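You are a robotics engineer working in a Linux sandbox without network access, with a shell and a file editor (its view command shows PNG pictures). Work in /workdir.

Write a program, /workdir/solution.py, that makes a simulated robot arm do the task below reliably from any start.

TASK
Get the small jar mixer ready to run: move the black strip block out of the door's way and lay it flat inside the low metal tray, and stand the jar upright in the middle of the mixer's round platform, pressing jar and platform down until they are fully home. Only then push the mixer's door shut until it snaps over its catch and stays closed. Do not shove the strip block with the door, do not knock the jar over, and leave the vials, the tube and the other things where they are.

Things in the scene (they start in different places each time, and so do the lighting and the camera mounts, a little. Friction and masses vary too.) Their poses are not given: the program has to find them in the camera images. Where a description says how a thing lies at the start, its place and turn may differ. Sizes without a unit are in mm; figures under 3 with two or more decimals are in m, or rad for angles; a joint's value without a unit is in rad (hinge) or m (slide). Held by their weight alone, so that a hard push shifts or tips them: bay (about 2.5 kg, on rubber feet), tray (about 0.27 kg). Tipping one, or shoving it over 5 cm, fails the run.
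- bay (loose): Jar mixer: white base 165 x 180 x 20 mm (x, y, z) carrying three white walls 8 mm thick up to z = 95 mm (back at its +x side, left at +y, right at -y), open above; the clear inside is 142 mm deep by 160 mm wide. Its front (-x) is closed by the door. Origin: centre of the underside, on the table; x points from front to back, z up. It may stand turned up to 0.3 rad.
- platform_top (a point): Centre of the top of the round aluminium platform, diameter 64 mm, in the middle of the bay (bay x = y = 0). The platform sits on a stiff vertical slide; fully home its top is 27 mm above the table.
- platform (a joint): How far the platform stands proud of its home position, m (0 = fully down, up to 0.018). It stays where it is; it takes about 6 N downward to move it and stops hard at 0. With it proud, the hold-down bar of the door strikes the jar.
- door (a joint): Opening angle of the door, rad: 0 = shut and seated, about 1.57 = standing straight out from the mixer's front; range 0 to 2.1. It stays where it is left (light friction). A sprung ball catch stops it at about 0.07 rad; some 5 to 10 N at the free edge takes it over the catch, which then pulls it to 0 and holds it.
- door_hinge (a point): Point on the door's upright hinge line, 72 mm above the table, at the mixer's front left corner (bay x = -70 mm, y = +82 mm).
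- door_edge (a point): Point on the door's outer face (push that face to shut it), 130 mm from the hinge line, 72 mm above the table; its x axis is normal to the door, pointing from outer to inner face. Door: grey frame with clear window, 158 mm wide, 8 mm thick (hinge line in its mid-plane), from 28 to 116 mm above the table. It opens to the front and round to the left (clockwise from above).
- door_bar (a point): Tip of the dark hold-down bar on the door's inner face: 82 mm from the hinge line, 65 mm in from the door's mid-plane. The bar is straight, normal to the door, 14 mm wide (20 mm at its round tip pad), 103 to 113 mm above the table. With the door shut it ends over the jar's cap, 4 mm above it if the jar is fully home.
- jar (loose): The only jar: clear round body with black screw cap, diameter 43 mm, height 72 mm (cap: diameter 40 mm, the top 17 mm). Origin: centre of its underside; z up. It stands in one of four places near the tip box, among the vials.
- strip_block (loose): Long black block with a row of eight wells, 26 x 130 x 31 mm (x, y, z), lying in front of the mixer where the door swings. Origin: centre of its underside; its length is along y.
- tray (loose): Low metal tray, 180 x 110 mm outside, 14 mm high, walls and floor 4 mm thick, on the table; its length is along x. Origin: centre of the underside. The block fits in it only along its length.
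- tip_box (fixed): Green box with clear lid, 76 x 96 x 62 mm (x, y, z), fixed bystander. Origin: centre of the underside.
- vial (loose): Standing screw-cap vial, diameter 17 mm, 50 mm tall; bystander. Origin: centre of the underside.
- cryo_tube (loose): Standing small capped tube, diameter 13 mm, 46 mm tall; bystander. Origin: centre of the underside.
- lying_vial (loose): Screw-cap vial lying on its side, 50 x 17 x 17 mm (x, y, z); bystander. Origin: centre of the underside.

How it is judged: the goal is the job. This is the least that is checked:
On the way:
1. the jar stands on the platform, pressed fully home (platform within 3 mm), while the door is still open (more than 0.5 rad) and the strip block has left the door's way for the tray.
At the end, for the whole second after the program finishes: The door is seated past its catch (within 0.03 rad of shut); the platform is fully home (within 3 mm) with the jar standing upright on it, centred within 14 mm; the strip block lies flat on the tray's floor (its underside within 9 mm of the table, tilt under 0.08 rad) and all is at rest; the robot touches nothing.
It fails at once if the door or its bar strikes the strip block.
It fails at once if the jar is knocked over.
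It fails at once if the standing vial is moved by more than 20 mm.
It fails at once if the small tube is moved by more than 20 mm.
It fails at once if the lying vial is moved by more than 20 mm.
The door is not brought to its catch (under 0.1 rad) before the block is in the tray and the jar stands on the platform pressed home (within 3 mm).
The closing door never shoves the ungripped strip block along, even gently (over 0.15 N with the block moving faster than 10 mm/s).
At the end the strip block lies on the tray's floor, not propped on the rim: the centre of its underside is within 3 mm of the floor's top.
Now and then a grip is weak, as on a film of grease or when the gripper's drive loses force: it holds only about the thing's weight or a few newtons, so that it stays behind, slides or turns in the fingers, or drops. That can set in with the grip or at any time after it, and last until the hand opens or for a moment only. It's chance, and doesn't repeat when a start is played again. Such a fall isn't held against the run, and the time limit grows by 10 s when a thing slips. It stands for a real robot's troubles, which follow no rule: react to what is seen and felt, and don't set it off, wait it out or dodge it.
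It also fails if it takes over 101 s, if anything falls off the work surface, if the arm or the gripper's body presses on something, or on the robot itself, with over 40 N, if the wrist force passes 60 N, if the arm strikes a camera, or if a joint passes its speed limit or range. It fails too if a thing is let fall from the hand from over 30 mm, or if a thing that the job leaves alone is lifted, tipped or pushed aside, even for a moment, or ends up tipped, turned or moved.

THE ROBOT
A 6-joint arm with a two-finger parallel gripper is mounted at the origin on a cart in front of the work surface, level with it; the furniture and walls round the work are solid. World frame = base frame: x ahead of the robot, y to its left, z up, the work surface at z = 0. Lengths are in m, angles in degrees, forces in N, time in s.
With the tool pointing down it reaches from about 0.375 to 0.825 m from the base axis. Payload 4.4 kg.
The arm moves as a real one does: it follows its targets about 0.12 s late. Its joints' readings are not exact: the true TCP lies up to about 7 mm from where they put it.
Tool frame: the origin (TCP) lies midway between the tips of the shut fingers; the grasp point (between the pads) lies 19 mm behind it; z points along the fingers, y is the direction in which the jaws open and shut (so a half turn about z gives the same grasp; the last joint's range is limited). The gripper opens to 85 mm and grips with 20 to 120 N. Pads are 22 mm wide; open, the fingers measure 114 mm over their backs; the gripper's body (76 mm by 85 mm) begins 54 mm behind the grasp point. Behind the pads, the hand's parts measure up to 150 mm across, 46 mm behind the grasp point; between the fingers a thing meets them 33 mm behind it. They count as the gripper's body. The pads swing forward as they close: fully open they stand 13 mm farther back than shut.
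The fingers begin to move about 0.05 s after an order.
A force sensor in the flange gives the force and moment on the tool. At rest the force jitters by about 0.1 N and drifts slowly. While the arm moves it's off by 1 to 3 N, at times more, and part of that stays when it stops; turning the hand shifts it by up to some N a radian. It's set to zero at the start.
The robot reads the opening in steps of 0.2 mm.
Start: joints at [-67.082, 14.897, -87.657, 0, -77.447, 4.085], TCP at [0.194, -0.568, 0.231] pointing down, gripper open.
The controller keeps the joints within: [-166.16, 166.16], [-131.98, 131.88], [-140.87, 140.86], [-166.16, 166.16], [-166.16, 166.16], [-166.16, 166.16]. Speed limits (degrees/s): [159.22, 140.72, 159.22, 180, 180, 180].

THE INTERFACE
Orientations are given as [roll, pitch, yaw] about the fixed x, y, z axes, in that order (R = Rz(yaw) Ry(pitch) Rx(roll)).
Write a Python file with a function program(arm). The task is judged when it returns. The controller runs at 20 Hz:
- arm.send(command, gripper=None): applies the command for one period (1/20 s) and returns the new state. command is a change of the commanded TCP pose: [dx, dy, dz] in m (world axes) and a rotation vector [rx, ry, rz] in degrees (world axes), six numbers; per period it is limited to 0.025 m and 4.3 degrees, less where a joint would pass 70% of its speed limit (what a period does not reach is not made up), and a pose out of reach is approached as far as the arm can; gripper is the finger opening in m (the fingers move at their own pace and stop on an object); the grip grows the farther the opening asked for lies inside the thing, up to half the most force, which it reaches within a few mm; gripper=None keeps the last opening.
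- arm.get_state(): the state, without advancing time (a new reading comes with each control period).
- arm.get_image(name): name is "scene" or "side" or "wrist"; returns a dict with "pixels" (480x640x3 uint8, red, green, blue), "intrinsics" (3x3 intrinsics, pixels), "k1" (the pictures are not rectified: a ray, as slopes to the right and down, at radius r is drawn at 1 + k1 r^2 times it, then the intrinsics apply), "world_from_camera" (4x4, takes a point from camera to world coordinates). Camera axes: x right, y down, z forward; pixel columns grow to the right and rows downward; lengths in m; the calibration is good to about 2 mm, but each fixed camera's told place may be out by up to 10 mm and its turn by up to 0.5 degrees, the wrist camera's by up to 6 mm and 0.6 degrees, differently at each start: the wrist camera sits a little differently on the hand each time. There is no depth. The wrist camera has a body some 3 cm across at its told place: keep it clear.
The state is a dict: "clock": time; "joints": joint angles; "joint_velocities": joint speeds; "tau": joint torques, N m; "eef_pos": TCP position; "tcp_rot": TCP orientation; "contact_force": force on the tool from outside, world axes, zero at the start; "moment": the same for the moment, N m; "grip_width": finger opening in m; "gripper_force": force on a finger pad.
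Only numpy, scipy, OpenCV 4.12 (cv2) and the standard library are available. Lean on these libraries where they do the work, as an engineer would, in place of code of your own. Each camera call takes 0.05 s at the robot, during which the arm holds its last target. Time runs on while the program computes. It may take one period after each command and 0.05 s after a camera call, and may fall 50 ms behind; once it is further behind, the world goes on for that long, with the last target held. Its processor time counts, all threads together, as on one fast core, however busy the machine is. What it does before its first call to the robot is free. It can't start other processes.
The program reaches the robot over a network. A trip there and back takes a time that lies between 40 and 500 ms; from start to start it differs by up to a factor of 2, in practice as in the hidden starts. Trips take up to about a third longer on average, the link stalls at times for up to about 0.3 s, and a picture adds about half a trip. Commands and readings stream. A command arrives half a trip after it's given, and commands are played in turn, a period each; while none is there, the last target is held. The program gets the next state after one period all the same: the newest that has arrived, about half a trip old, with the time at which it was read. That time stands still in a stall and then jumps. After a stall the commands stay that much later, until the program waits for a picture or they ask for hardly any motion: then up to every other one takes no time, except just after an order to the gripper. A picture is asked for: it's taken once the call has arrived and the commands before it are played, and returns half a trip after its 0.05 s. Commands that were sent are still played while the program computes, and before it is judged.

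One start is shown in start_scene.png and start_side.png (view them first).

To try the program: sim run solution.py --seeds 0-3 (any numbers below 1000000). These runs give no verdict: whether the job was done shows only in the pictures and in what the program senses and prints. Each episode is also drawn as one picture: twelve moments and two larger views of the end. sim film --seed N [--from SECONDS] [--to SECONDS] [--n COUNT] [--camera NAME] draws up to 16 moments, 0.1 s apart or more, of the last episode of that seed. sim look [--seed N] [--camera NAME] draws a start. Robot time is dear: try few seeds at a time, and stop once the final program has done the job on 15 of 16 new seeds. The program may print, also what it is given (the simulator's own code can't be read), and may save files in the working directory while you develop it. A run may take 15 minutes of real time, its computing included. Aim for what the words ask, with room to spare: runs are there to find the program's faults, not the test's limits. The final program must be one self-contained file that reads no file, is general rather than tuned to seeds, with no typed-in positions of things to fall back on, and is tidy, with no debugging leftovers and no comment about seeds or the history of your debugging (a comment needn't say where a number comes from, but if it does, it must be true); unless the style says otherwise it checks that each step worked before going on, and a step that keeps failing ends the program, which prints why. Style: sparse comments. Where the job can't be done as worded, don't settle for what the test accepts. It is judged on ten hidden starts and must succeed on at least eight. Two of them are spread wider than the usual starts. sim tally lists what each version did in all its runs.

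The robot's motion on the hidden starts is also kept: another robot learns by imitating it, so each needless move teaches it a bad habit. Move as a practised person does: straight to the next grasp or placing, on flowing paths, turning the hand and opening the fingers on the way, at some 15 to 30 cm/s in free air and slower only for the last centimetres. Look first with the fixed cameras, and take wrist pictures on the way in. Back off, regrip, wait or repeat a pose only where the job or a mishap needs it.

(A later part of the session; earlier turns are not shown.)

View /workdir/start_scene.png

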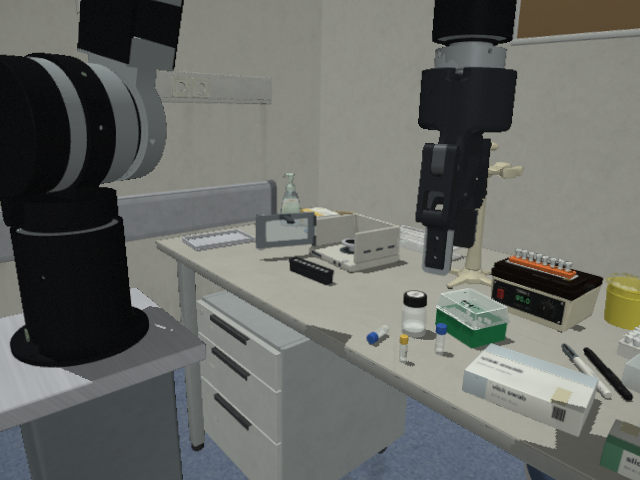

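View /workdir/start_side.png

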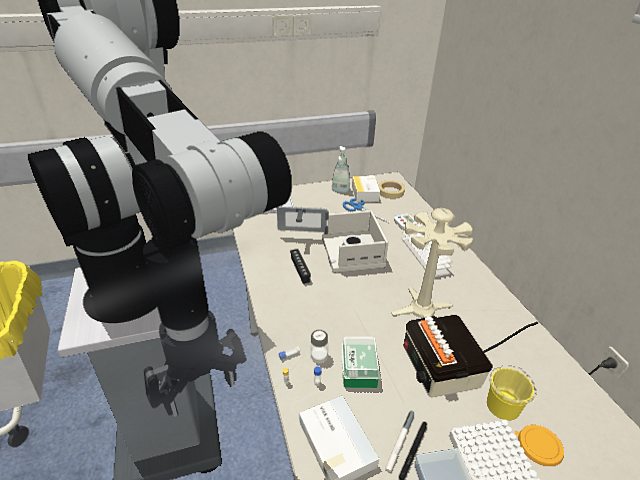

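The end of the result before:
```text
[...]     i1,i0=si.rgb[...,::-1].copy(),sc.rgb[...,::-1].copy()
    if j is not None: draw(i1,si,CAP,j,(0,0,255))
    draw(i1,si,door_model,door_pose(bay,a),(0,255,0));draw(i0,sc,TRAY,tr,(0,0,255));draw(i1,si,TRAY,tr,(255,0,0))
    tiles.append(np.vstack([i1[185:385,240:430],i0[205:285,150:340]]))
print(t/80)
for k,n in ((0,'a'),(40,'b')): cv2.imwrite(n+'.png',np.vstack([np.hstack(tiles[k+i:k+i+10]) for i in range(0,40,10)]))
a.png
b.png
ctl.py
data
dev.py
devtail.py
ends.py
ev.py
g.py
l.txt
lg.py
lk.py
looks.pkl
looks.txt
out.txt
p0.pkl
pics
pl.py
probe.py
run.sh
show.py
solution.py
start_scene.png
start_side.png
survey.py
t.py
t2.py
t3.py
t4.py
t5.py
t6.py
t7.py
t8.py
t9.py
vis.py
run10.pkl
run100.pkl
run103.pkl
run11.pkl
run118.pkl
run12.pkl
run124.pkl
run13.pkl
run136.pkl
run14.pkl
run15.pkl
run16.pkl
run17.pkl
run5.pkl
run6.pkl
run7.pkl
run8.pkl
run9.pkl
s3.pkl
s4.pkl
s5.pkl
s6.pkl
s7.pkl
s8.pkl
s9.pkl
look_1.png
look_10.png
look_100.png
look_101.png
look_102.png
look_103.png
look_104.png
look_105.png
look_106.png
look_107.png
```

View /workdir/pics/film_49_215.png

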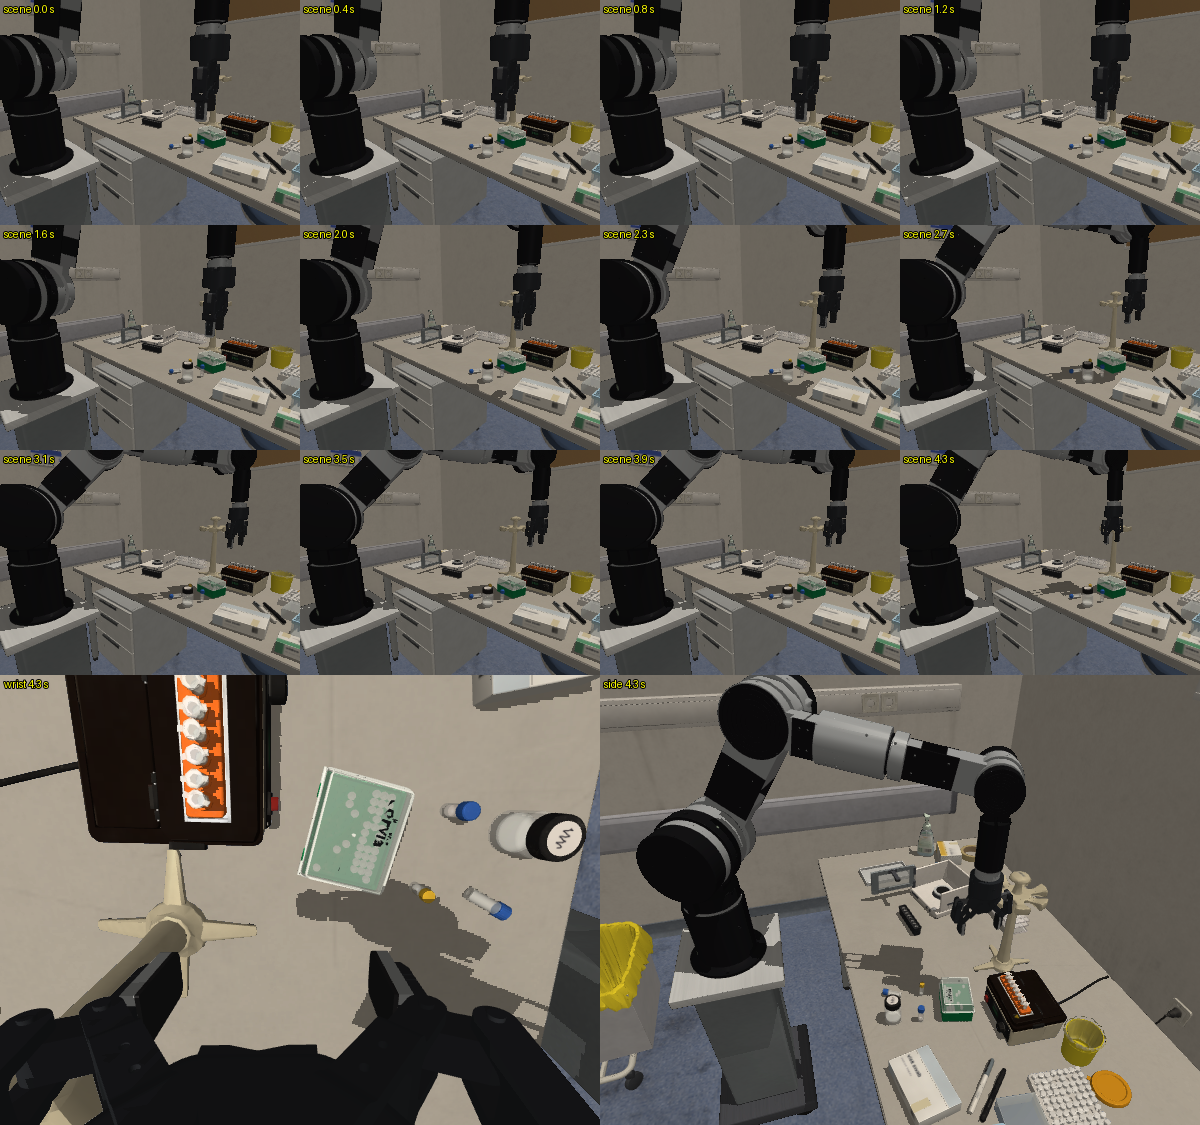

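```bash
cd /workdir && cat lk.py probe.py; head -5 looks.txt; cat > probe2.py <<'E'
import pickle
def program(arm):
    pickle.dump({n:arm.get_image(n) for n in ("side","scene")},open('data/p215.pkl','wb'))
E
sim run probe2.py --seeds 215
```

```text
import pickle,time,re
from solution import *
np.set_printoptions(precision=3,suppress=True,linewidth=200)
ref=dict(zip(('scene','side'),pickle.load(open('data/s5.pkl','rb'))[:2]))
sift=cv2.SIFT_create(1500);cl=cv2.createCLAHE(2,(4,4))
def feat(rgb): return sift.detectAndCompute(cl.apply(cv2.cvtColor(rgb,cv2.COLOR_RGB2GRAY)),None)
RF={n:feat(ref[n]['pixels']) for n in ref}
def mk(n,f):
    rgb=cv2.imread(f)[...,::-1].copy();k,d=feat(rgb);k0,d0=RF[n]
    m=[a for a,b in cv2.BFMatcher().knnMatch(d0,d,k=2) if a.distance<.75*b.distance]
    p0=np.float32([k0[a.queryIdx].pt for a in m]);p1=np.float32([k[a.trainIdx].pt for a in m])
    v0=View(ref[n]);P=v0.on_plane(p0,.03);ok=(P[:,0]>.35)&(P[:,0]<1.05)&(abs(P[:,1])<.9)&(np.linalg.norm(p0-p1,axis=1)<45)
    K=v0.K;ray=lambda p:(lambda r:r/np.linalg.norm(r,axis=1,keepdims=True))(np.c_[p,np.ones(len(p))]@np.linalg.inv(K).T)
    _,inl=cv2.estimateAffinePartial2D(p0[ok],p1[ok],ransacReprojThreshold=4);inl=inl[:,0]>0
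    R=Rotation.align_vectors(ray(p0[ok][inl]),ray(p1[ok][inl]))[0].as_matrix()
    T=ref[n]['world_from_camera'].copy();T[:3,:3]=T[:3,:3]@R
    return View(dict(ref[n],pixels=rgb),T)
def draw(im,v,model,pose,col):
    for u in v.project(to_world(pose,model(v,pose)[::2,:3])): cv2.circle(im,tuple((u*8).astype(int)),5,col,-1,cv2.LINE_AA,3)

import os
if not os.path.exists('looks.pkl'):
    L={}
    for l in open('looks.txt'):
        w=l.split();L[int(w[0])]=(mk('side',w[2]),mk('scene',w[4]))
    pickle.dump(L,open('looks.pkl','wb'))
L=pickle.load(open('looks.pkl','rb'))
import numpy as np, pickle, time
def program(arm):
    s=arm.get_state(); print(s)
    d={}
    for n in ("scene","side","wrist"):
        d[n]=arm.get_image(n); print(n,{k:v for k,v in d[n].items() if k!='pixels'}, arm.get_state()['clock'])
    pickle.dump(d,open('p0.pkl','wb'))
100 picture: /workdir/pics/look_22.png picture: /workdir/pics/look_23.png
101 picture: /workdir/pics/look_24.png picture: /workdir/pics/look_25.png
102 picture: /workdir/pics/look_26.png picture: /workdir/pics/look_27.png
103 picture: /workdir/pics/look_28.png picture: /workdir/pics/look_29.png
104 picture: /workdir/pics/look_30.png picture: /workdir/pics/look_31.png
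seed 215: ran (1.84 s)
  peaks (forces smoothed over 0.04 s; joint_speed as a share of its limit): {'wrist_N': 0.05, 'joint_speed': 0.0}
1 run
```

```bash
cd /workdir && cat > t10.py <<'E'
from lk import *
import glob
d=pickle.load(open('data/p215.pkl','rb'));L[215]=(View(d['side']),View(d['scene']))
for f in glob.glob('data/run*.pkl'):
    ims=pickle.load(open(f,'rb'))[0];g={}
    for i in ims: g.setdefault(i['name'],i)
    L[f]=(View(g['side']),View(g['scene']))
def cands(view):
    out=[]
    for score,pose in find_dark(view,BLOCK,0.,True):
        if score>.5:
            starts = [np.r_[to_world(pose, [0, slide, 0]), pose[3]] for slide in (0, -0.01, 0.01, -0.02, 0.02)]
            fits = [fit([view], BLOCK, start, [0, 1, 3], (5, 3, 2)) for start in starts]
            scores = [support([view], BLOCK, f, full=0.35) for f in fits]
            out.append((round(float(score),2),round(float(max(scores)),2),fits[np.argmax(scores)][:2].round(2).tolist()))
    return out
for s,(si,sc) in L.items(): print(s,cands(si),'|',cands(sc))
E
python3 t10.py
```

```text
100 [(1.0, 1.0, [0.48, 0.03]), (0.72, 0.74, [0.66, -0.46]), (0.68, 0.69, [0.78, 0.33]), (0.58, 0.6, [0.68, 0.01]), (0.55, 0.57, [0.51, -0.3])] | [(0.99, 0.99, [0.47, -0.02]), (0.99, 0.99, [0.47, -0.02]), (0.84, 0.9, [0.71, -0.43]), (0.62, 0.63, [0.53, -0.29])]
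101 [(1.0, 1.0, [0.5, -0.13]), (0.82, 0.82, [0.76, 0.05]), (0.73, 0.82, [0.5, -0.15]), (0.71, 0.74, [0.67, -0.42]), (0.68, 0.69, [0.71, -0.08]), (0.59, 0.6, [0.77, 0.3]), (0.59, 0.6, [0.77, 0.31])] | [(0.93, 0.94, [0.71, -0.43]), (0.82, 0.83, [0.49, -0.16]), (0.82, 0.83, [0.49, -0.16]), (0.82, 0.83, [0.49, -0.16]), (0.8, 0.8, [0.47, 0.23]), (0.8, 0.8, [0.47, 0.23]), (0.5, 0.51, [0.6, -0.36])]
102 [(1.0, 1.0, [0.44, 0.05]), (0.63, 0.63, [0.66, -0.44]), (0.53, 0.53, [0.47, 0.15]), (0.52, 0.56, [0.37, -0.34]), (0.51, 0.51, [0.58, 0.01])] | [(1.0, 1.0, [0.43, 0.02]), (1.0, 1.0, [0.43, 0.02]), (1.0, 1.0, [0.43, 0.02]), (0.89, 0.98, [0.71, -0.43])]
103 [(1.0, 1.0, [0.47, 0.03]), (0.68, 0.73, [0.67, -0.42]), (0.62, 0.64, [0.68, 0.11]), (0.5, 0.52, [0.59, -0.23])] | [(0.99, 0.99, [0.47, 0.0]), (0.99, 0.99, [0.47, 0.0]), (0.82, 0.89, [0.71, -0.43])]
104 [(1.0, 1.0, [0.45, 0.04]), (1.0, 1.0, [0.45, 0.04]), (1.0, 1.0, [0.45, 0.04]), (0.73, 0.74, [0.73, 0.17]), (0.68, 0.74, [0.67, -0.43])] | [(0.99, 0.99, [0.45, 0.01]), (0.99, 0.99, [0.45, 0.01]), (0.85, 0.87, [0.71, -0.43])]
105 [(1.0, 1.0, [0.47, 0.04]), (0.74, 0.74, [0.73, 0.22]), (0.72, 0.79, [0.67, -0.42]), (0.68, 0.68, [0.66, 0.09]), (0.64, 0.62, [0.32, -0.18]), (0.59, 0.59, [0.61, 0.03]), (0.51, 0.51, [0.6, -0.31])] | [(0.96, 0.97, [0.46, 0.02]), (0.96, 0.97, [0.46, 0.02]), (0.96, 0.97, [0.46, 0.02]), (0.81, 0.9, [0.71, -0.43]), (0.59, 0.72, [0.56, -0.32])]
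106 [(1.0, 1.0, [0.46, -0.09]), (1.0, 1.0, [0.46, -0.09]), (0.58, 0.69, [0.67, -0.42])] | [(1.0, 1.0, [0.45, -0.12]), (0.8, 0.82, [0.73, -0.44]), (0.54, 0.56, [0.57, -0.31])]
107 [(1.0, 1.0, [0.53, -0.05]), (0.74, 0.74, [0.65, -0.46]), (0.71, 0.71, [0.78, 0.32]), (0.68, 0.68, [0.75, 0.0]), (0.58, 0.59, [0.32, -0.16])] | [(0.92, 0.92, [0.52, -0.07]), (0.86, 0.89, [0.7, -0.43])]
108 [(1.0, 1.0, [0.51, -0.1]), (0.76, 0.76, [0.79, 0.03]), (0.71, 0.73, [0.67, -0.43]), (0.53, 0.53, [0.54, -0.35]), (0.53, 0.53, [0.54, -0.34])] | [(1.0, 1.0, [0.51, -0.1]), (1.0, 1.0, [0.51, -0.1]), (1.0, 1.0, [0.51, -0.1]), (1.0, 1.0, [0.51, -0.1]), (0.95, 0.95, [0.71, -0.44])]
109 [(1.0, 1.0, [0.49, 0.06]), (1.0, 1.0, [0.49, 0.06]), (0.7, 0.75, [0.67, -0.43]), (0.58, 0.58, [0.72, 0.1]), (0.53, 0.53, [0.54, 0.17])] | [(0.87, 0.88, [0.47, 0.01]), (0.77, 0.8, [0.7, -0.44])]
110 [(1.0, 1.0, [0.52, -0.12]), (1.0, 1.0, [0.52, -0.12]), (0.68, 0.73, [0.67, -0.42]), (0.6, 0.66, [0.78, 0.24]), (0.58, 0.59, [0.8, 0.03])] | [(0.99, 0.99, [0.51, -0.15]), (0.86, 0.92, [0.7, -0.43])]
111 [(1.0, 1.0, [0.54, -0.04]), (0.65, 0.69, [0.67, -0.42])] | [(0.97, 0.97, [0.54, -0.05]), (0.97, 0.97, [0.54, -0.05]), (0.82, 0.84, [0.71, -0.44]), (0.65, 0.67, [0.51, -0.12])]
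112 [(1.0, 1.0, [0.53, -0.01]), (0.7, 0.73, [0.67, -0.42]), (0.54, 0.55, [0.46, -0.38]), (0.51, 0.5, [0.31, -0.18])] | [(1.0, 1.0, [0.52, -0.02]), (1.0, 1.0, [0.52, -0.02]), (0.82, 0.82, [0.71, -0.42]), (0.54, 0.55, [0.61, -0.35]), (0.51, 0.51, [0.54, -0.34])]
113 [(1.0, 1.0, [0.46, -0.07]), (1.0, 1.0, [0.46, -0.07]), (0.78, 0.81, [0.32, -0.16]), (0.76, 0.76, [0.72, 0.12]), (0.71, 0.76, [0.67, -0.43])] | [(1.0, 1.0, [0.47, -0.08]), (0.87, 0.88, [0.71, -0.42]), (0.58, 0.58, [0.5, -0.27]), (0.53, 0.53, [0.56, -0.26]), (0.5, 0.63, [0.59, -0.28])]
114 [(1.0, 1.0, [0.5, 0.01]), (0.69, 0.78, [0.67, -0.42]), (0.65, 0.67, [0.71, 0.08]), (0.64, 0.64, [0.76, 0.21]), (0.52, 0.52, [0.31, -0.17])] | [(0.97, 0.97, [0.5, -0.01]), (0.97, 0.97, [0.5, -0.01]), (0.86, 0.92, [0.72, -0.43]), (0.57, 0.57, [0.52, -0.37]), (0.53, 0.55, [0.51, -0.37])]
115 [(1.0, 1.0, [0.48, 0.04]), (0.62, 0.64, [0.69, 0.13]), (0.59, 0.63, [0.31, -0.25]), (0.56, 0.58, [0.67, -0.43])] | [(0.94, 0.94, [0.48, 0.01]), (0.94, 0.94, [0.48, 0.01]), (0.86, 0.9, [0.71, -0.43])]
116 [(1.0, 1.0, [0.54, -0.1]), (0.71, 0.77, [0.67, -0.42]), (0.57, 0.57, [0.79, 0.11])] | [(0.94, 0.94, [0.53, -0.11]), (0.94, 0.94, [0.53, -0.11]), (0.94, 0.94, [0.53, -0.11]), (0.87, 0.86, [0.71, -0.43]), (0.79, 0.79, [0.79, 0.33])]
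117 [(1.0, 1.0, [0.44, -0.08]), (0.54, 0.59, [0.71, 0.07]), (0.54, 0.59, [0.67, -0.42])] | [(0.91, 0.95, [0.71, -0.43]), (0.71, 0.72, [0.43, -0.11])]
118 [(1.0, 1.0, [0.46, 0.01]), (1.0, 1.0, [0.46, 0.01]), (0.77, 0.77, [0.75, 0.13]), (0.62, 0.73, [0.67, -0.42]), (0.6, 0.6, [0.65, 0.02]), (0.51, 0.51, [0.5, 0.11]), (0.51, 0.56, [0.54, -0.29])] | [(0.91, 0.91, [0.45, -0.04]), (0.77, 0.79, [0.71, -0.42])]
119 [(1.0, 1.0, [0.43, -0.01]), (0.71, 0.71, [0.61, 0.01]), (0.7, 0.8, [0.67, -0.43]), (0.61, 0.62, [0.32, -0.17])] | [(0.98, 0.98, [0.71, -0.43]), (0.9, 0.91, [0.42, -0.05])]
120 [(0.91, 0.91, [0.55, -0.06]), (0.85, 0.94, [0.7, -0.39]), (0.68, 0.69, [0.67, -0.42]), (0.58, 0.58, [0.81, -0.43]), (0.58, 0.58, [0.81, 0.13])] | [(0.9, 0.92, [0.7, -0.43]), (0.78, 0.78, [0.53, -0.09])]
121 [(1.0, 1.0, [0.47, -0.01]), (0.7, 0.72, [0.67, -0.42]), (0.54, 0.55, [0.54, -0.29]), (0.53, 0.53, [0.66, -0.02]), (0.51, 0.51, [0.54, -0.31])] | [(1.0, 1.0, [0.48, -0.03]), (1.0, 1.0, [0.48, -0.03]), (1.0, 1.0, [0.48, -0.03]), (0.86, 0.88, [0.71, -0.43])]
122 [(1.0, 1.0, [0.44, -0.11]), (1.0, 1.0, [0.44, -0.11]), (0.76, 0.76, [0.72, 0.03]), (0.7, 0.73, [0.66, -0.44]), (0.69, 0.69, [0.65, -0.09])] | [(1.0, 1.0, [0.44, -0.12]), (0.71, 0.74, [0.7, -0.43]), (0.59, 0.62, [0.59, -0.35])]
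123 [(1.0, 1.0, [0.54, -0.04]), (0.71, 0.73, [0.67, -0.42]), (0.63, 0.64, [0.32, -0.18]), (0.59, 0.6, [0.57, -0.27]), (0.57, 0.59, [0.31, -0.27]), (0.51, 0.51, [0.67, -0.12]), (0.5, 0.58, [0.57, -0.26])] | [(0.99, 0.99, [0.53, -0.06]), (0.87, 0.94, [0.71, -0.43]), (0.51, 0.55, [0.59, -0.24])]
124 [(1.0, 1.0, [0.46, 0.07]), (1.0, 1.0, [0.46, 0.07]), (1.0, 1.0, [0.46, 0.07]), (0.63, 0.63, [0.58, -0.36]), (0.61, 0.62, [0.78, 0.32]), (0.56, 0.56, [0.72, 0.29]), (0.53, 0.54, [0.66, -0.45])] | [(0.9, 0.9, [0.7, -0.44]), (0.83, 0.84, [0.44, 0.01]), (0.83, 0.84, [0.44, 0.01]), (0.53, 0.58, [0.62, -0.33])]
125 [(1.0, 1.0, [0.47, -0.05]), (1.0, 1.0, [0.47, -0.05]), (0.73, 0.76, [0.67, -0.42]), (0.71, 0.71, [0.67, -0.05])] | [(0.98, 0.98, [0.48, -0.07]), (0.77, 0.83, [0.71, -0.42])]
126 [(1.0, 1.0, [0.49, 0.05]), (1.0, 1.0, [0.49, 0.05]), (0.68, 0.68, [0.69, 0.14]), (0.68, 0.73, [0.67, -0.42]), (0.67, 0.68, [0.54, -0.32]), (0.56, 0.56, [0.75, 0.41]), (0.54, 0.55, [0.72, 0.27]), (0.52, 0.72, [0.54, -0.32])] | [(0.97, 0.97, [0.5, 0.05]), (0.97, 0.97, [0.5, 0.05]), (0.77, 0.83, [0.7, -0.43])]
127 [(1.0, 1.0, [0.47, -0.01]), (1.0, 1.0, [0.47, -0.01]), (1.0, 1.0, [0.47, -0.01]), (1.0, 1.0, [0.47, -0.01]), (0.69, 0.7, [0.66, -0.44])] | [(0.97, 0.97, [0.45, -0.04]), (0.97, 0.97, [0.45, -0.04]), (0.97, 0.97, [0.45, -0.04]), (0.69, 0.73, [0.71, -0.43])]
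128 [(1.0, 1.0, [0.53, 0.04]), (0.7, 0.76, [0.67, -0.43]), (0.63, 0.65, [0.5, -0.32])] | [(1.0, 1.0, [0.53, 0.01]), (1.0, 1.0, [0.53, 0.01]), (1.0, 1.0, [0.53, 0.01]), (0.94, 0.94, [0.7, -0.43])]
129 [(1.0, 1.0, [0.49, -0.04]), (1.0, 1.0, [0.49, -0.04]), (0.84, 0.86, [0.65, -0.43]), (0.73, 0.79, [0.79, 0.36]), (0.55, 0.56, [0.73, 0.19])] | [(0.96, 0.97, [0.49, -0.06]), (0.81, 0.83, [0.71, -0.42]), (0.67, 0.96, [0.48, -0.06]), (0.55, 0.6, [0.5, -0.24])]
130 [(1.0, 1.0, [0.53, -0.09]), (0.8, 0.81, [0.81, 0.06]), (0.71, 0.75, [0.67, -0.42]), (0.66, 0.66, [0.75, -0.06])] | [(0.99, 1.0, [0.51, -0.11]), (0.99, 1.0, [0.51, -0.11]), (0.78, 0.81, [0.71, -0.42]), (0.57, 0.58, [0.39, 0.24])]
131 [(1.0, 1.0, [0.47, -0.03]), (0.89, 0.9, [0.65, -0.45]), (0.74, 0.74, [0.75, 0.08]), (0.72, 0.73, [0.77, 0.32]), (0.68, 0.69, [0.67, -0.04])] | [(1.0, 1.0, [0.47, -0.07]), (1.0, 1.0, [0.47, -0.07]), (0.89, 0.89, [0.71, -0.43]), (0.89, 0.99, [0.47, -0.07]), (0.8, 0.81, [0.45, 0.27]), (0.79, 0.81, [0.45, 0.27]), (0.52, 0.52, [0.56, -0.34])]
132 [(1.0, 1.0, [0.49, -0.12]), (0.52, 0.52, [0.5, 0.14])] | [(1.0, 1.0, [0.49, -0.13]), (0.86, 0.88, [0.71, -0.43])]
133 [(1.0, 1.0, [0.53, -0.08]), (1.0, 1.0, [0.53, -0.08]), (0.78, 0.78, [0.79, 0.08]), (0.7, 0.75, [0.67, -0.42])] | [(0.96, 0.96, [0.71, -0.43]), (0.93, 0.9, [0.54, -0.09]), (0.89, 0.9, [0.54, -0.09]), (0.6, 0.67, [0.8, 0.3]), (0.54, 0.6, [0.72, -0.01])]
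134 [(1.0, 1.0, [0.5, -0.15]), (0.72, 0.73, [0.66, -0.44]), (0.7, 0.7, [0.78, 0.3])] | [(0.99, 1.0, [0.49, -0.17]), (0.99, 1.0, [0.49, -0.17]), (0.99, 1.0, [0.49, -0.17]), (0.84, 0.84, [0.71, -0.44]), (0.57, 0.58, [0.38, 0.29])]
135 [(1.0, 1.0, [0.5, -0.06]), (0.71, 0.71, [0.67, -0.08]), (0.68, 0.71, [0.67, -0.42]), (0.6, 0.61, [0.31, -0.18]), (0.56, 0.66, [0.76, 0.3])] | [(0.93, 0.93, [0.49, -0.08]), (0.75, 0.76, [0.57, -0.32]), (0.73, 0.76, [0.71, -0.42])]
136 [(1.0, 1.0, [0.47, 0.0]), (0.76, 0.76, [0.74, 0.17]), (0.58, 0.58, [0.81, -0.43]), (0.56, 0.58, [0.8, 0.35])] | [(0.91, 0.94, [0.46, -0.02]), (0.8, 0.8, [0.71, -0.44]), (0.57, 0.83, [0.47, -0.02]), (0.51, 0.53, [0.54, -0.44])]
137 [(0.99, 0.99, [0.52, -0.07]), (0.73, 0.73, [0.78, 0.12]), (0.62, 0.62, [0.73, -0.01]), (0.61, 0.62, [0.31, -0.18]), (0.54, 0.55, [0.66, -0.43])] | [(0.98, 0.98, [0.52, -0.1]), (0.97, 0.98, [0.52, -0.1]), (0.89, 0.95, [0.71, -0.43]), (0.52, 0.55, [0.5, -0.25])]
138 [(1.0, 1.0, [0.5, -0.02]), (1.0, 1.0, [0.5, -0.02]), (0.68, 0.71, [0.67, -0.42]), (0.66, 0.68, [0.31, -0.19])] | [(0.97, 0.97, [0.5, -0.05]), (0.95, 0.97, [0.5, -0.05]), (0.89, 0.95, [0.71, -0.43])]
139 [(0.99, 0.99, [0.46, -0.09]), (0.72, 0.75, [0.67, -0.42]), (0.54, 0.54, [0.32, -0.18]), (0.5, 0.56, [0.52, -0.32])] | [(0.99, 1.0, [0.45, -0.12]), (0.94, 0.95, [0.71, -0.43]), (0.54, 0.56, [0.49, -0.31])]
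140 [(1.0, 1.0, [0.49, 0.04]), (1.0, 1.0, [0.49, 0.04]), (0.7, 0.71, [0.67, -0.43]), (0.63, 0.63, [0.77, 0.18])] | [(0.97, 0.97, [0.5, 0.04]), (0.78, 0.82, [0.72, -0.42])]
141 [(1.0, 1.0, [0.52, 0.04]), (1.0, 1.0, [0.52, 0.04]), (1.0, 1.0, [0.52, 0.04]), (0.83, 0.94, [0.7, -0.39]), (0.62, 0.62, [0.76, 0.39]), (0.6, 0.63, [0.67, -0.42]), (0.51, 0.53, [0.54, -0.35])] | [(1.0, 1.0, [0.52, 0.01]), (0.89, 0.95, [0.71, -0.43]), (0.5, 0.52, [0.55, -0.35])]
142 [(1.0, 1.0, [0.54, -0.1]), (1.0, 1.0, [0.54, -0.1]), (0.66, 0.67, [0.75, 0.01]), (0.58, 0.58, [0.66, -0.44])] | [(0.99, 0.99, [0.55, -0.11]), (0.99, 0.99, [0.55, -0.11]), (0.84, 0.99, [0.55, -0.11]), (0.78, 0.8, [0.7, -0.44])]
143 [(1.0, 1.0, [0.46, -0.05]), (0.67, 0.72, [0.67, -0.42]), (0.51, 0.51, [0.57, -0.21]), (0.5, 0.51, [0.31, -0.17])] | [(1.0, 1.0, [0.45, -0.08]), (1.0, 1.0, [0.45, -0.08]), (1.0, 1.0, [0.45, -0.08]), (0.85, 0.88, [0.71, -0.43])]
144 [(1.0, 1.0, [0.48, -0.03]), (1.0, 1.0, [0.48, -0.03]), (0.72, 0.76, [0.67, -0.43]), (0.62, 0.63, [0.77, 0.06]), (0.54, 0.55, [0.66, -0.03])] | [(1.0, 1.0, [0.48, -0.06]), (1.0, 1.0, [0.48, -0.06]), (1.0, 1.0, [0.48, -0.06]), (0.94, 0.95, [0.71, -0.44])]
145 [(1.0, 1.0, [0.43, 0.03]), (0.57, 0.57, [0.78, 0.33]), (0.57, 0.59, [0.6, -0.01]), (0.56, 0.56, [0.66, -0.43])] | [(0.89, 0.9, [0.71, -0.42]), (0.86, 0.88, [0.42, -0.01]), (0.86, 0.87, [0.42, -0.01]), (0.52, 0.59, [0.53, -0.3])]
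146 [(1.0, 1.0, [0.5, -0.03]), (0.79, 0.83, [0.78, 0.32]), (0.64, 0.64, [0.79, 0.11]), (0.58, 0.58, [0.65, -0.43]), (0.58, 0.58, [0.65, -0.43]), (0.57, 0.57, [0.71, 0.41]), (0.51, 0.52, [0.31, -0.18])] | [(0.85, 0.85, [0.49, -0.05]), (0.85, 0.85, [0.49, -0.05]), (0.64, 0.72, [0.71, -0.42]), (0.52, 0.67, [0.71, -0.42])]
147 [(1.0, 1.0, [0.47, -0.05]), (0.77, 0.77, [0.74, 0.12]), (0.58, 0.65, [0.59, -0.2]), (0.57, 0.56, [0.66, -0.44]), (0.55, 0.55, [0.67, -0.01])] | [(1.0, 1.0, [0.46, -0.07]), (1.0, 1.0, [0.46, -0.07]), (1.0, 1.0, [0.46, -0.07]), (0.76, 0.77, [0.58, -0.21]), (0.71, 0.74, [0.71, -0.42]), (0.65, 0.77, [0.58, -0.21])]
148 [(1.0, 1.0, [0.55, -0.05]), (1.0, 1.0, [0.55, -0.05]), (0.85, 0.85, [0.65, -0.44]), (0.63, 0.64, [0.32, -0.17]), (0.59, 0.59, [0.8, 0.15])] | [(0.81, 0.79, [0.53, -0.08]), (0.8, 0.87, [0.71, -0.43]), (0.71, 0.73, [0.53, -0.15])]
149 [(1.0, 1.0, [0.48, -0.13]), (1.0, 1.0, [0.48, -0.13]), (0.62, 0.62, [0.67, -0.42]), (0.55, 0.55, [0.73, 0.04]), (0.55, 0.57, [0.32, -0.25])] | [(0.88, 0.91, [0.46, -0.15]), (0.87, 0.92, [0.71, -0.43]), (0.51, 0.51, [0.51, -0.32])]
150 [(1.0, 1.0, [0.51, -0.08]), (0.79, 0.79, [0.79, 0.08]), (0.73, 0.73, [0.7, -0.04]), (0.59, 0.75, [0.67, -0.42]), (0.52, 0.53, [0.4, -0.27]), (0.51, 0.51, [0.55, -0.3])] | [(0.99, 1.0, [0.5, -0.11]), (0.82, 0.85, [0.71, -0.42]), (0.73, 0.73, [0.48, -0.18])]
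151 [(1.0, 1.0, [0.47, 0.03]), (0.57, 0.59, [0.67, -0.42])] | [(0.96, 0.96, [0.5, -0.01]), (0.8, 0.81, [0.71, -0.46]), (0.58, 0.58, [0.76, -0.09]), (0.55, 0.55, [0.53, -0.27])]
152 [(1.0, 1.0, [0.5, -0.08]), (1.0, 1.0, [0.5, -0.08]), (1.0, 1.0, [0.5, -0.08]), (0.77, 0.77, [0.76, 0.09]), (0.69, 0.77, [0.67, -0.42])] | [(0.98, 0.98, [0.5, -0.1]), (0.98, 0.98, [0.5, -0.1]), (0.74, 0.76, [0.71, -0.43]), (0.52, 0.52, [0.52, -0.32])]
153 [(1.0, 1.0, [0.49, -0.08]), (0.69, 0.74, [0.67, -0.43]), (0.67, 0.68, [0.56, 0.14]), (0.53, 0.56, [0.54, -0.39])] | [(0.99, 0.99, [0.48, -0.1]), (0.99, 0.99, [0.48, -0.1]), (0.84, 0.87, [0.71, -0.42]), (0.56, 0.56, [0.72, 0.33])]
154 [(1.0, 1.0, [0.52, 0.02]), (0.58, 0.58, [0.66, -0.44]), (0.57, 0.57, [0.81, 0.13]), (0.51, 0.52, [0.74, 0.28]), (0.51, 0.47, [0.81, 0.45])] | [(0.94, 0.94, [0.53, 0.01]), (0.88, 0.88, [0.71, -0.44])]
155 [(1.0, 1.0, [0.52, 0.0]), (0.77, 0.77, [0.79, 0.19]), (0.72, 0.73, [0.75, -0.48]), (0.57, 0.56, [0.57, -0.31]), (0.56, 0.57, [0.54, 0.12]), (0.55, 0.56, [0.57, -0.31]), (0.52, 0.6, [0.81, 0.33]), (0.52, 0.67, [0.75, -0.48])] | [(1.0, 1.0, [0.52, -0.03]), (1.0, 1.0, [0.52, -0.03]), (0.89, 0.94, [0.71, -0.43])]
156 [(1.0, 1.0, [0.41, -0.02]), (0.68, 0.73, [0.67, -0.42])] | [(0.98, 0.99, [0.41, -0.07]), (0.98, 0.99, [0.41, -0.07]), (0.93, 0.93, [0.7, -0.43])]
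157 [(1.0, 1.0, [0.47, -0.04]), (0.69, 0.74, [0.67, -0.43]), (0.63, 0.63, [0.64, -0.13]), (0.61, 0.61, [0.77, 0.08]), (0.52, 0.53, [0.5, -0.24]), (0.52, 0.55, [0.5, -0.24])] | [(0.89, 0.9, [0.47, -0.06]), (0.78, 0.82, [0.7, -0.43]), (0.66, 0.67, [0.48, -0.25])]
158 [(1.0, 1.0, [0.53, -0.06]), (1.0, 1.0, [0.53, -0.06]), (0.67, 0.73, [0.66, -0.44]), (0.56, 0.57, [0.81, 0.1]), (0.52, 0.52, [0.55, 0.07])] | [(0.94, 0.94, [0.72, -0.43]), (0.89, 0.91, [0.53, -0.09]), (0.71, 0.89, [0.53, -0.09])]
159 [(1.0, 1.0, [0.44, -0.06]), (0.67, 0.71, [0.71, 0.06]), (0.53, 0.54, [0.47, 0.07]), (0.53, 0.54, [0.47, 0.07])] | [(0.98, 0.99, [0.44, -0.08]), (0.88, 0.91, [0.71, -0.43]), (0.59, 0.58, [0.56, -0.26]), (0.57, 0.59, [0.55, -0.26])]
160 [(1.0, 1.0, [0.51, -0.11]), (0.79, 0.79, [0.78, 0.1]), (0.67, 0.67, [0.71, -0.03]), (0.66, 0.76, [0.67, -0.43]), (0.51, 0.49, [0.54, -0.32])] | [(0.74, 0.74, [0.51, -0.17]), (0.73, 0.78, [0.71, -0.43]), (0.51, 0.51, [0.44, 0.26]), (0.5, 0.51, [0.44, 0.26])]
161 [(0.99, 0.99, [0.47, -0.12]), (0.74, 0.77, [0.65, -0.43]), (0.64, 0.65, [0.75, 0.01]), (0.5, 0.53, [0.66, -0.1])] | [(0.85, 0.87, [0.71, -0.42]), (0.82, 0.82, [0.46, -0.18]), (0.62, 0.64, [0.54, -0.08])]
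162 [(1.0, 1.0, [0.47, -0.04]), (0.66, 0.7, [0.67, -0.42])] | [(0.97, 0.98, [0.47, -0.06]), (0.82, 0.85, [0.71, -0.42]), (0.54, 0.64, [0.46, -0.13])]
163 [(1.0, 1.0, [0.53, -0.02]), (0.78, 0.84, [0.82, -0.05]), (0.67, 0.69, [0.79, 0.38]), (0.62, 0.71, [0.67, -0.42]), (0.59, 0.59, [0.57, -0.22]), (0.58, 0.6, [0.6, -0.44]), (0.51, 0.53, [0.59, -0.23])] | [(0.85, 0.85, [0.7, -0.43]), (0.82, 0.89, [0.51, -0.07]), (0.58, 0.62, [0.75, 0.36]), (0.57, 0.62, [0.75, 0.36])]
164 [(1.0, 1.0, [0.5, 0.05]), (1.0, 1.0, [0.5, 0.05]), (0.68, 0.68, [0.77, 0.39]), (0.68, 0.68, [0.77, 0.39]), (0.64, 0.71, [0.67, -0.42]), (0.54, 0.54, [0.55, 0.15]), (0.52, 0.51, [0.59, -0.33])] | [(0.97, 0.97, [0.51, 0.03]), (0.97, 0.97, [0.51, 0.03]), (0.97, 0.97, [0.51, 0.03]), (0.82, 0.85, [0.71, -0.42]), (0.58, 0.59, [0.56, -0.31])]
165 [(1.0, 1.0, [0.53, -0.02]), (0.69, 0.77, [0.67, -0.42]), (0.53, 0.53, [0.78, 0.2])] | [(0.89, 0.89, [0.53, -0.05]), (0.86, 0.89, [0.53, -0.05]), (0.85, 0.9, [0.53, -0.05]), (0.84, 0.88, [0.71, -0.43])]
166 [(1.0, 1.0, [0.49, -0.07]), (1.0, 1.0, [0.49, -0.07]), (0.79, 0.81, [0.65, -0.44]), (0.68, 0.69, [0.77, 0.33]), (0.66, 0.66, [0.78, 0.07])] | [(0.91, 0.96, [0.48, -0.1]), (0.86, 0.86, [0.71, -0.43])]
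167 [(1.0, 1.0, [0.53, -0.02]), (0.71, 0.76, [0.67, -0.42]), (0.68, 0.67, [0.72, -0.02]), (0.61, 0.66, [0.77, 0.33])] | [(0.99, 0.99, [0.53, -0.06]), (0.99, 0.99, [0.53, -0.06]), (0.7, 0.69, [0.47, 0.24]), (0.68, 0.69, [0.47, 0.24]), (0.67, 0.77, [0.71, -0.42])]
168 [(1.0, 1.0, [0.53, -0.09]), (0.82, 0.9, [0.7, -0.39]), (0.56, 0.57, [0.66, -0.44]), (0.52, 0.51, [0.79, 0.11])] | [(1.0, 1.0, [0.53, -0.1]), (1.0, 1.0, [0.53, -0.1]), (0.82, 0.83, [0.72, -0.44]), (0.57, 0.57, [0.82, 0.39]), (0.55, 0.54, [0.71, 0.04])]
169 [(1.0, 1.0, [0.52, -0.13]), (0.67, 0.68, [0.72, -0.08]), (0.61, 0.61, [0.67, -0.42]), (0.6, 0.61, [0.77, 0.05]), (0.54, 0.55, [0.77, 0.31])] | [(0.92, 0.92, [0.52, -0.15]), (0.84, 0.87, [0.71, -0.42]), (0.77, 0.77, [0.51, -0.21]), (0.68, 0.92, [0.52, -0.15])]
170 [(1.0, 1.0, [0.56, -0.04]), (0.55, 0.57, [0.67, -0.43])] | [(0.99, 0.99, [0.55, -0.05]), (0.87, 0.87, [0.71, -0.43]), (0.5, 0.51, [0.57, -0.3])]
171 [(1.0, 1.0, [0.46, 0.08]), (0.73, 0.82, [0.31, -0.18]), (0.67, 0.67, [0.73, 0.22]), (0.64, 0.75, [0.67, -0.42]), (0.58, 0.62, [0.64, 0.1])] | [(0.99, 0.99, [0.44, 0.05]), (0.72, 0.75, [0.71, -0.42]), (0.56, 0.74, [0.43, 0.05])]
172 [(1.0, 1.0, [0.48, 0.01]), (0.79, 0.8, [0.77, 0.15]), (0.71, 0.73, [0.66, -0.44]), (0.67, 0.67, [0.32, -0.17]), (0.6, 0.64, [0.68, 0.03]), (0.55, 0.55, [0.52, 0.13])] | [(0.99, 0.99, [0.48, -0.01]), (0.99, 0.99, [0.48, -0.01]), (0.75, 0.84, [0.71, -0.44])]
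173 [(1.0, 1.0, [0.45, -0.03]), (0.76, 0.76, [0.71, 0.15]), (0.7, 0.74, [0.67, -0.42]), (0.57, 0.58, [0.32, -0.17]), (0.55, 0.55, [0.47, 0.09]), (0.55, 0.56, [0.5, -0.42]), (0.55, 0.55, [0.64, 0.02])] | [(1.0, 1.0, [0.71, -0.43]), (0.8, 0.81, [0.43, -0.08]), (0.8, 0.81, [0.43, -0.08]), (0.79, 0.81, [0.43, -0.08])]
174 [(1.0, 1.0, [0.47, 0.08]), (1.0, 1.0, [0.47, 0.08]), (0.7, 0.73, [0.64, 0.0]), (0.67, 0.68, [0.74, 0.24]), (0.65, 0.72, [0.67, -0.43]), (0.58, 0.58, [0.83, 0.31]), (0.56, 0.64, [0.76, 0.39])] | [(0.99, 0.99, [0.45, 0.05]), (0.99, 0.99, [0.45, 0.05]), (0.92, 0.92, [0.72, -0.43]), (0.54, 0.54, [0.51, -0.46])]
175 [(1.0, 1.0, [0.46, 0.04]), (0.72, 0.75, [0.67, -0.42]), (0.7, 0.71, [0.61, -0.35]), (0.68, 0.7, [0.61, -0.35]), (0.64, 0.64, [0.31, -0.26])] | [(1.0, 1.0, [0.46, 0.0]), (1.0, 1.0, [0.46, 0.0]), (1.0, 1.0, [0.46, 0.0]), (0.92, 0.94, [0.71, -0.43]), (0.59, 0.61, [0.63, -0.31]), (0.58, 0.59, [0.62, -0.31])]
176 [(1.0, 1.0, [0.48, -0.04]), (0.73, 0.81, [0.67, -0.42]), (0.64, 0.67, [0.67, 0.05]), (0.63, 0.63, [0.61, -0.01])] | [(0.9, 0.9, [0.47, -0.05]), (0.68, 0.68, [0.71, -0.44]), (0.59, 0.88, [0.47, -0.05]), (0.53, 0.53, [0.54, -0.29])]
177 [(1.0, 1.0, [0.49, 0.05]), (1.0, 1.0, [0.49, 0.05]), (0.77, 0.76, [0.76, 0.22]), (0.67, 0.76, [0.67, -0.43]), (0.6, 0.61, [0.8, 0.41]), (0.53, 0.61, [0.8, 0.41])] | [(1.0, 1.0, [0.49, 0.04]), (0.75, 0.75, [0.73, -0.44]), (0.58, 0.56, [0.68, 0.14]), (0.5, 0.5, [0.51, 0.24])]
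178 [(0.99, 0.99, [0.5, -0.1]), (0.99, 0.99, [0.5, -0.1]), (0.99, 0.99, [0.5, -0.1]), (0.72, 0.73, [0.67, -0.42]), (0.68, 0.68, [0.69, -0.04]), (0.55, 0.55, [0.74, 0.09])] | [(0.89, 0.93, [0.49, -0.12]), (0.89, 0.93, [0.49, -0.12]), (0.89, 0.93, [0.49, -0.12]), (0.89, 0.93, [0.49, -0.12]), (0.79, 0.79, [0.71, -0.44]), (0.51, 0.61, [0.73, -0.45])]
179 [(1.0, 1.0, [0.5, -0.01]), (1.0, 1.0, [0.5, -0.01]), (0.62, 0.64, [0.8, 0.09]), (0.58, 0.59, [0.67, -0.42])] | [(0.87, 0.89, [0.7, -0.44]), (0.84, 0.85, [0.49, -0.05]), (0.84, 0.85, [0.49, -0.05]), (0.84, 0.84, [0.49, -0.05]), (0.77, 0.86, [0.49, -0.05])]
215 [(0.86, 0.86, [0.66, -0.43]), (0.78, 0.78, [0.57, 0.01]), (0.58, 0.66, [0.81, 0.42])] | [(0.98, 0.98, [0.58, -0.01]), (0.89, 0.98, [0.58, -0.01]), (0.83, 0.84, [0.73, -0.44])]
data/run100.pkl [(1.0, 1.0, [0.48, -0.0]), (0.69, 0.73, [0.65, -0.44]), (0.66, 0.66, [0.67, -0.02]), (0.61, 0.66, [0.76, 0.28]), (0.52, 0.6, [0.48, -0.31])] | [(1.0, 1.0, [0.5, 0.02]), (1.0, 1.0, [0.5, 0.02]), (0.72, 0.73, [0.72, -0.43]), (0.52, 0.63, [0.55, -0.28])]
data/run16.pkl [(1.0, 1.0, [0.47, -0.01]), (0.77, 0.77, [0.74, 0.14]), (0.75, 0.73, [0.79, 0.32]), (0.72, 0.76, [0.67, -0.43]), (0.69, 0.69, [0.68, 0.01])] | [(1.0, 1.0, [0.47, -0.0]), (0.87, 0.91, [0.7, -0.44])]
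data/run12.pkl [(1.0, 1.0, [0.47, 0.06]), (0.74, 0.79, [0.66, -0.42]), (0.63, 0.67, [0.63, 0.04]), (0.54, 0.54, [0.64, 0.07]), (0.52, 0.52, [0.51, 0.18]), (0.52, 0.52, [0.51, 0.18])] | [(1.0, 1.0, [0.47, 0.05]), (1.0, 1.0, [0.47, 0.05]), (1.0, 1.0, [0.47, 0.05]), (0.81, 0.86, [0.71, -0.44]), (0.59, 0.62, [0.73, -0.18])]
data/run103.pkl [(1.0, 1.0, [0.46, 0.04]), (0.68, 0.73, [0.66, -0.41]), (0.62, 0.64, [0.68, 0.13]), (0.5, 0.52, [0.58, -0.22])] | [(1.0, 1.0, [0.46, -0.0]), (1.0, 1.0, [0.46, -0.0]), (0.82, 0.86, [0.69, -0.45]), (0.5, 0.54, [0.55, -0.27])]
data/run7.pkl [(1.0, 1.0, [0.49, 0.07]), (0.57, 0.58, [0.66, -0.43]), (0.54, 0.53, [0.71, 0.08])] | [(1.0, 1.0, [0.49, 0.06]), (0.75, 0.77, [0.7, -0.44]), (0.6, 0.62, [0.51, -0.27]), (0.57, 0.59, [0.5, -0.26])]
data/run118.pkl [(1.0, 1.0, [0.48, -0.01]), (0.7, 0.7, [0.32, -0.21]), (0.66, 0.74, [0.68, -0.43]), (0.66, 0.66, [0.66, -0.01]), (0.53, 0.53, [0.52, 0.08])] | [(1.0, 1.0, [0.44, -0.03]), (0.83, 0.87, [0.67, -0.43])]
data/run15.pkl [(1.0, 1.0, [0.49, -0.02]), (1.0, 1.0, [0.49, -0.02]), (0.74, 0.79, [0.66, -0.43]), (0.61, 0.63, [0.66, -0.02]), (0.57, 0.6, [0.64, -0.07])] | [(1.0, 1.0, [0.49, -0.02]), (1.0, 1.0, [0.49, -0.02]), (1.0, 1.0, [0.49, -0.02]), (0.82, 0.82, [0.71, -0.45]), (0.52, 0.55, [0.56, -0.33])]
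data/run124.pkl [(1.0, 1.0, [0.46, 0.06]), (1.0, 1.0, [0.46, 0.06]), (1.0, 1.0, [0.46, 0.06]), (0.65, 0.65, [0.57, -0.36]), (0.61, 0.62, [0.77, 0.3]), (0.58, 0.58, [0.71, 0.27]), (0.55, 0.55, [0.65, -0.43])] | [(1.0, 1.0, [0.49, 0.09]), (1.0, 1.0, [0.49, 0.09]), (0.81, 0.81, [0.74, -0.42]), (0.53, 0.61, [0.64, -0.29])]
data/run11.pkl [(0.97, 0.97, [0.46, -0.04]), (0.58, 0.61, [0.73, 0.36]), (0.58, 0.57, [0.67, -0.43]), (0.52, 0.52, [0.75, -0.38]), (0.51, 0.51, [0.77, 0.06])] | [(1.0, 1.0, [0.44, -0.06]), (0.89, 0.89, [0.69, -0.43])]
data/run8.pkl [(1.0, 1.0, [0.48, 0.0]), (0.75, 0.75, [0.73, 0.22]), (0.57, 0.59, [0.78, 0.29]), (0.52, 0.52, [0.66, -0.45])] | [(0.97, 0.97, [0.49, 0.01]), (0.73, 0.74, [0.73, -0.42]), (0.51, 0.97, [0.49, 0.01])]
data/run17.pkl [(1.0, 1.0, [0.51, -0.06]), (0.71, 0.74, [0.66, -0.45]), (0.67, 1.0, [0.51, -0.06]), (0.65, 0.65, [0.79, 0.09])] | [(1.0, 1.0, [0.53, -0.04]), (1.0, 1.0, [0.53, -0.04]), (1.0, 1.0, [0.53, -0.04]), (0.93, 0.93, [0.72, -0.43]), (0.73, 0.73, [0.85, 0.41])]
data/run13.pkl [(1.0, 1.0, [0.47, -0.13]), (0.77, 0.77, [0.75, 0.02]), (0.71, 0.72, [0.78, 0.28]), (0.7, 0.7, [0.65, -0.1]), (0.69, 0.76, [0.66, -0.43]), (0.54, 0.55, [0.51, -0.01])] | [(1.0, 1.0, [0.47, -0.13]), (0.78, 0.8, [0.72, -0.44]), (0.64, 0.62, [0.6, -0.39])]
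data/run5.pkl [(1.0, 1.0, [0.48, -0.07]), (0.8, 0.81, [0.77, 0.08]), (0.7, 0.77, [0.67, -0.42]), (0.68, 0.68, [0.67, -0.04]), (0.57, 0.57, [0.77, 0.31]), (0.55, 0.55, [0.52, 0.06])] | [(1.0, 1.0, [0.48, -0.08]), (0.8, 0.83, [0.71, -0.43]), (0.66, 0.65, [0.57, -0.25])]
data/run14.pkl [(1.0, 1.0, [0.56, -0.02]), (1.0, 1.0, [0.56, -0.02]), (0.69, 0.74, [0.66, -0.43]), (0.53, 0.53, [0.54, 0.1]), (0.52, 0.52, [0.54, 0.1]), (0.51, 0.51, [0.59, -0.22])] | [(0.93, 0.93, [0.58, 0.01]), (0.93, 0.93, [0.58, 0.01]), (0.72, 0.73, [0.72, -0.43])]
data/run10.pkl [(1.0, 1.0, [0.51, -0.04]), (0.65, 0.67, [0.8, 0.07]), (0.55, 0.56, [0.66, -0.43]), (0.52, 0.52, [0.79, 0.3])] | [(0.98, 0.98, [0.53, -0.04]), (0.98, 0.98, [0.53, -0.04]), (0.96, 0.98, [0.53, -0.04]), (0.77, 0.78, [0.73, -0.44])]
data/run6.pkl [(1.0, 1.0, [0.52, -0.02]), (0.76, 0.77, [0.8, 0.14]), (0.7, 0.7, [0.71, 0.02]), (0.6, 0.73, [0.68, -0.42]), (0.52, 0.53, [0.55, -0.24]), (0.5, 0.5, [0.48, -0.21])] | [(1.0, 1.0, [0.52, -0.01]), (1.0, 1.0, [0.52, -0.01]), (0.81, 0.82, [0.73, -0.41]), (0.52, 0.62, [0.81, 0.43])]
data/run9.pkl [(1.0, 1.0, [0.52, -0.13]), (0.68, 0.7, [0.64, -0.46]), (0.63, 0.64, [0.76, 0.31]), (0.6, 0.62, [0.73, -0.08])] | [(0.98, 0.98, [0.54, -0.12]), (0.87, 0.98, [0.54, -0.12]), (0.81, 0.81, [0.72, -0.43]), (0.54, 0.54, [0.58, -0.28])]
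data/run136.pkl [(1.0, 1.0, [0.48, 0.01]), (0.75, 0.75, [0.76, 0.18]), (0.58, 0.58, [0.82, -0.43]), (0.56, 0.58, [0.81, 0.36])] | [(1.0, 1.0, [0.46, -0.0]), (0.8, 0.81, [0.71, -0.43])]
```

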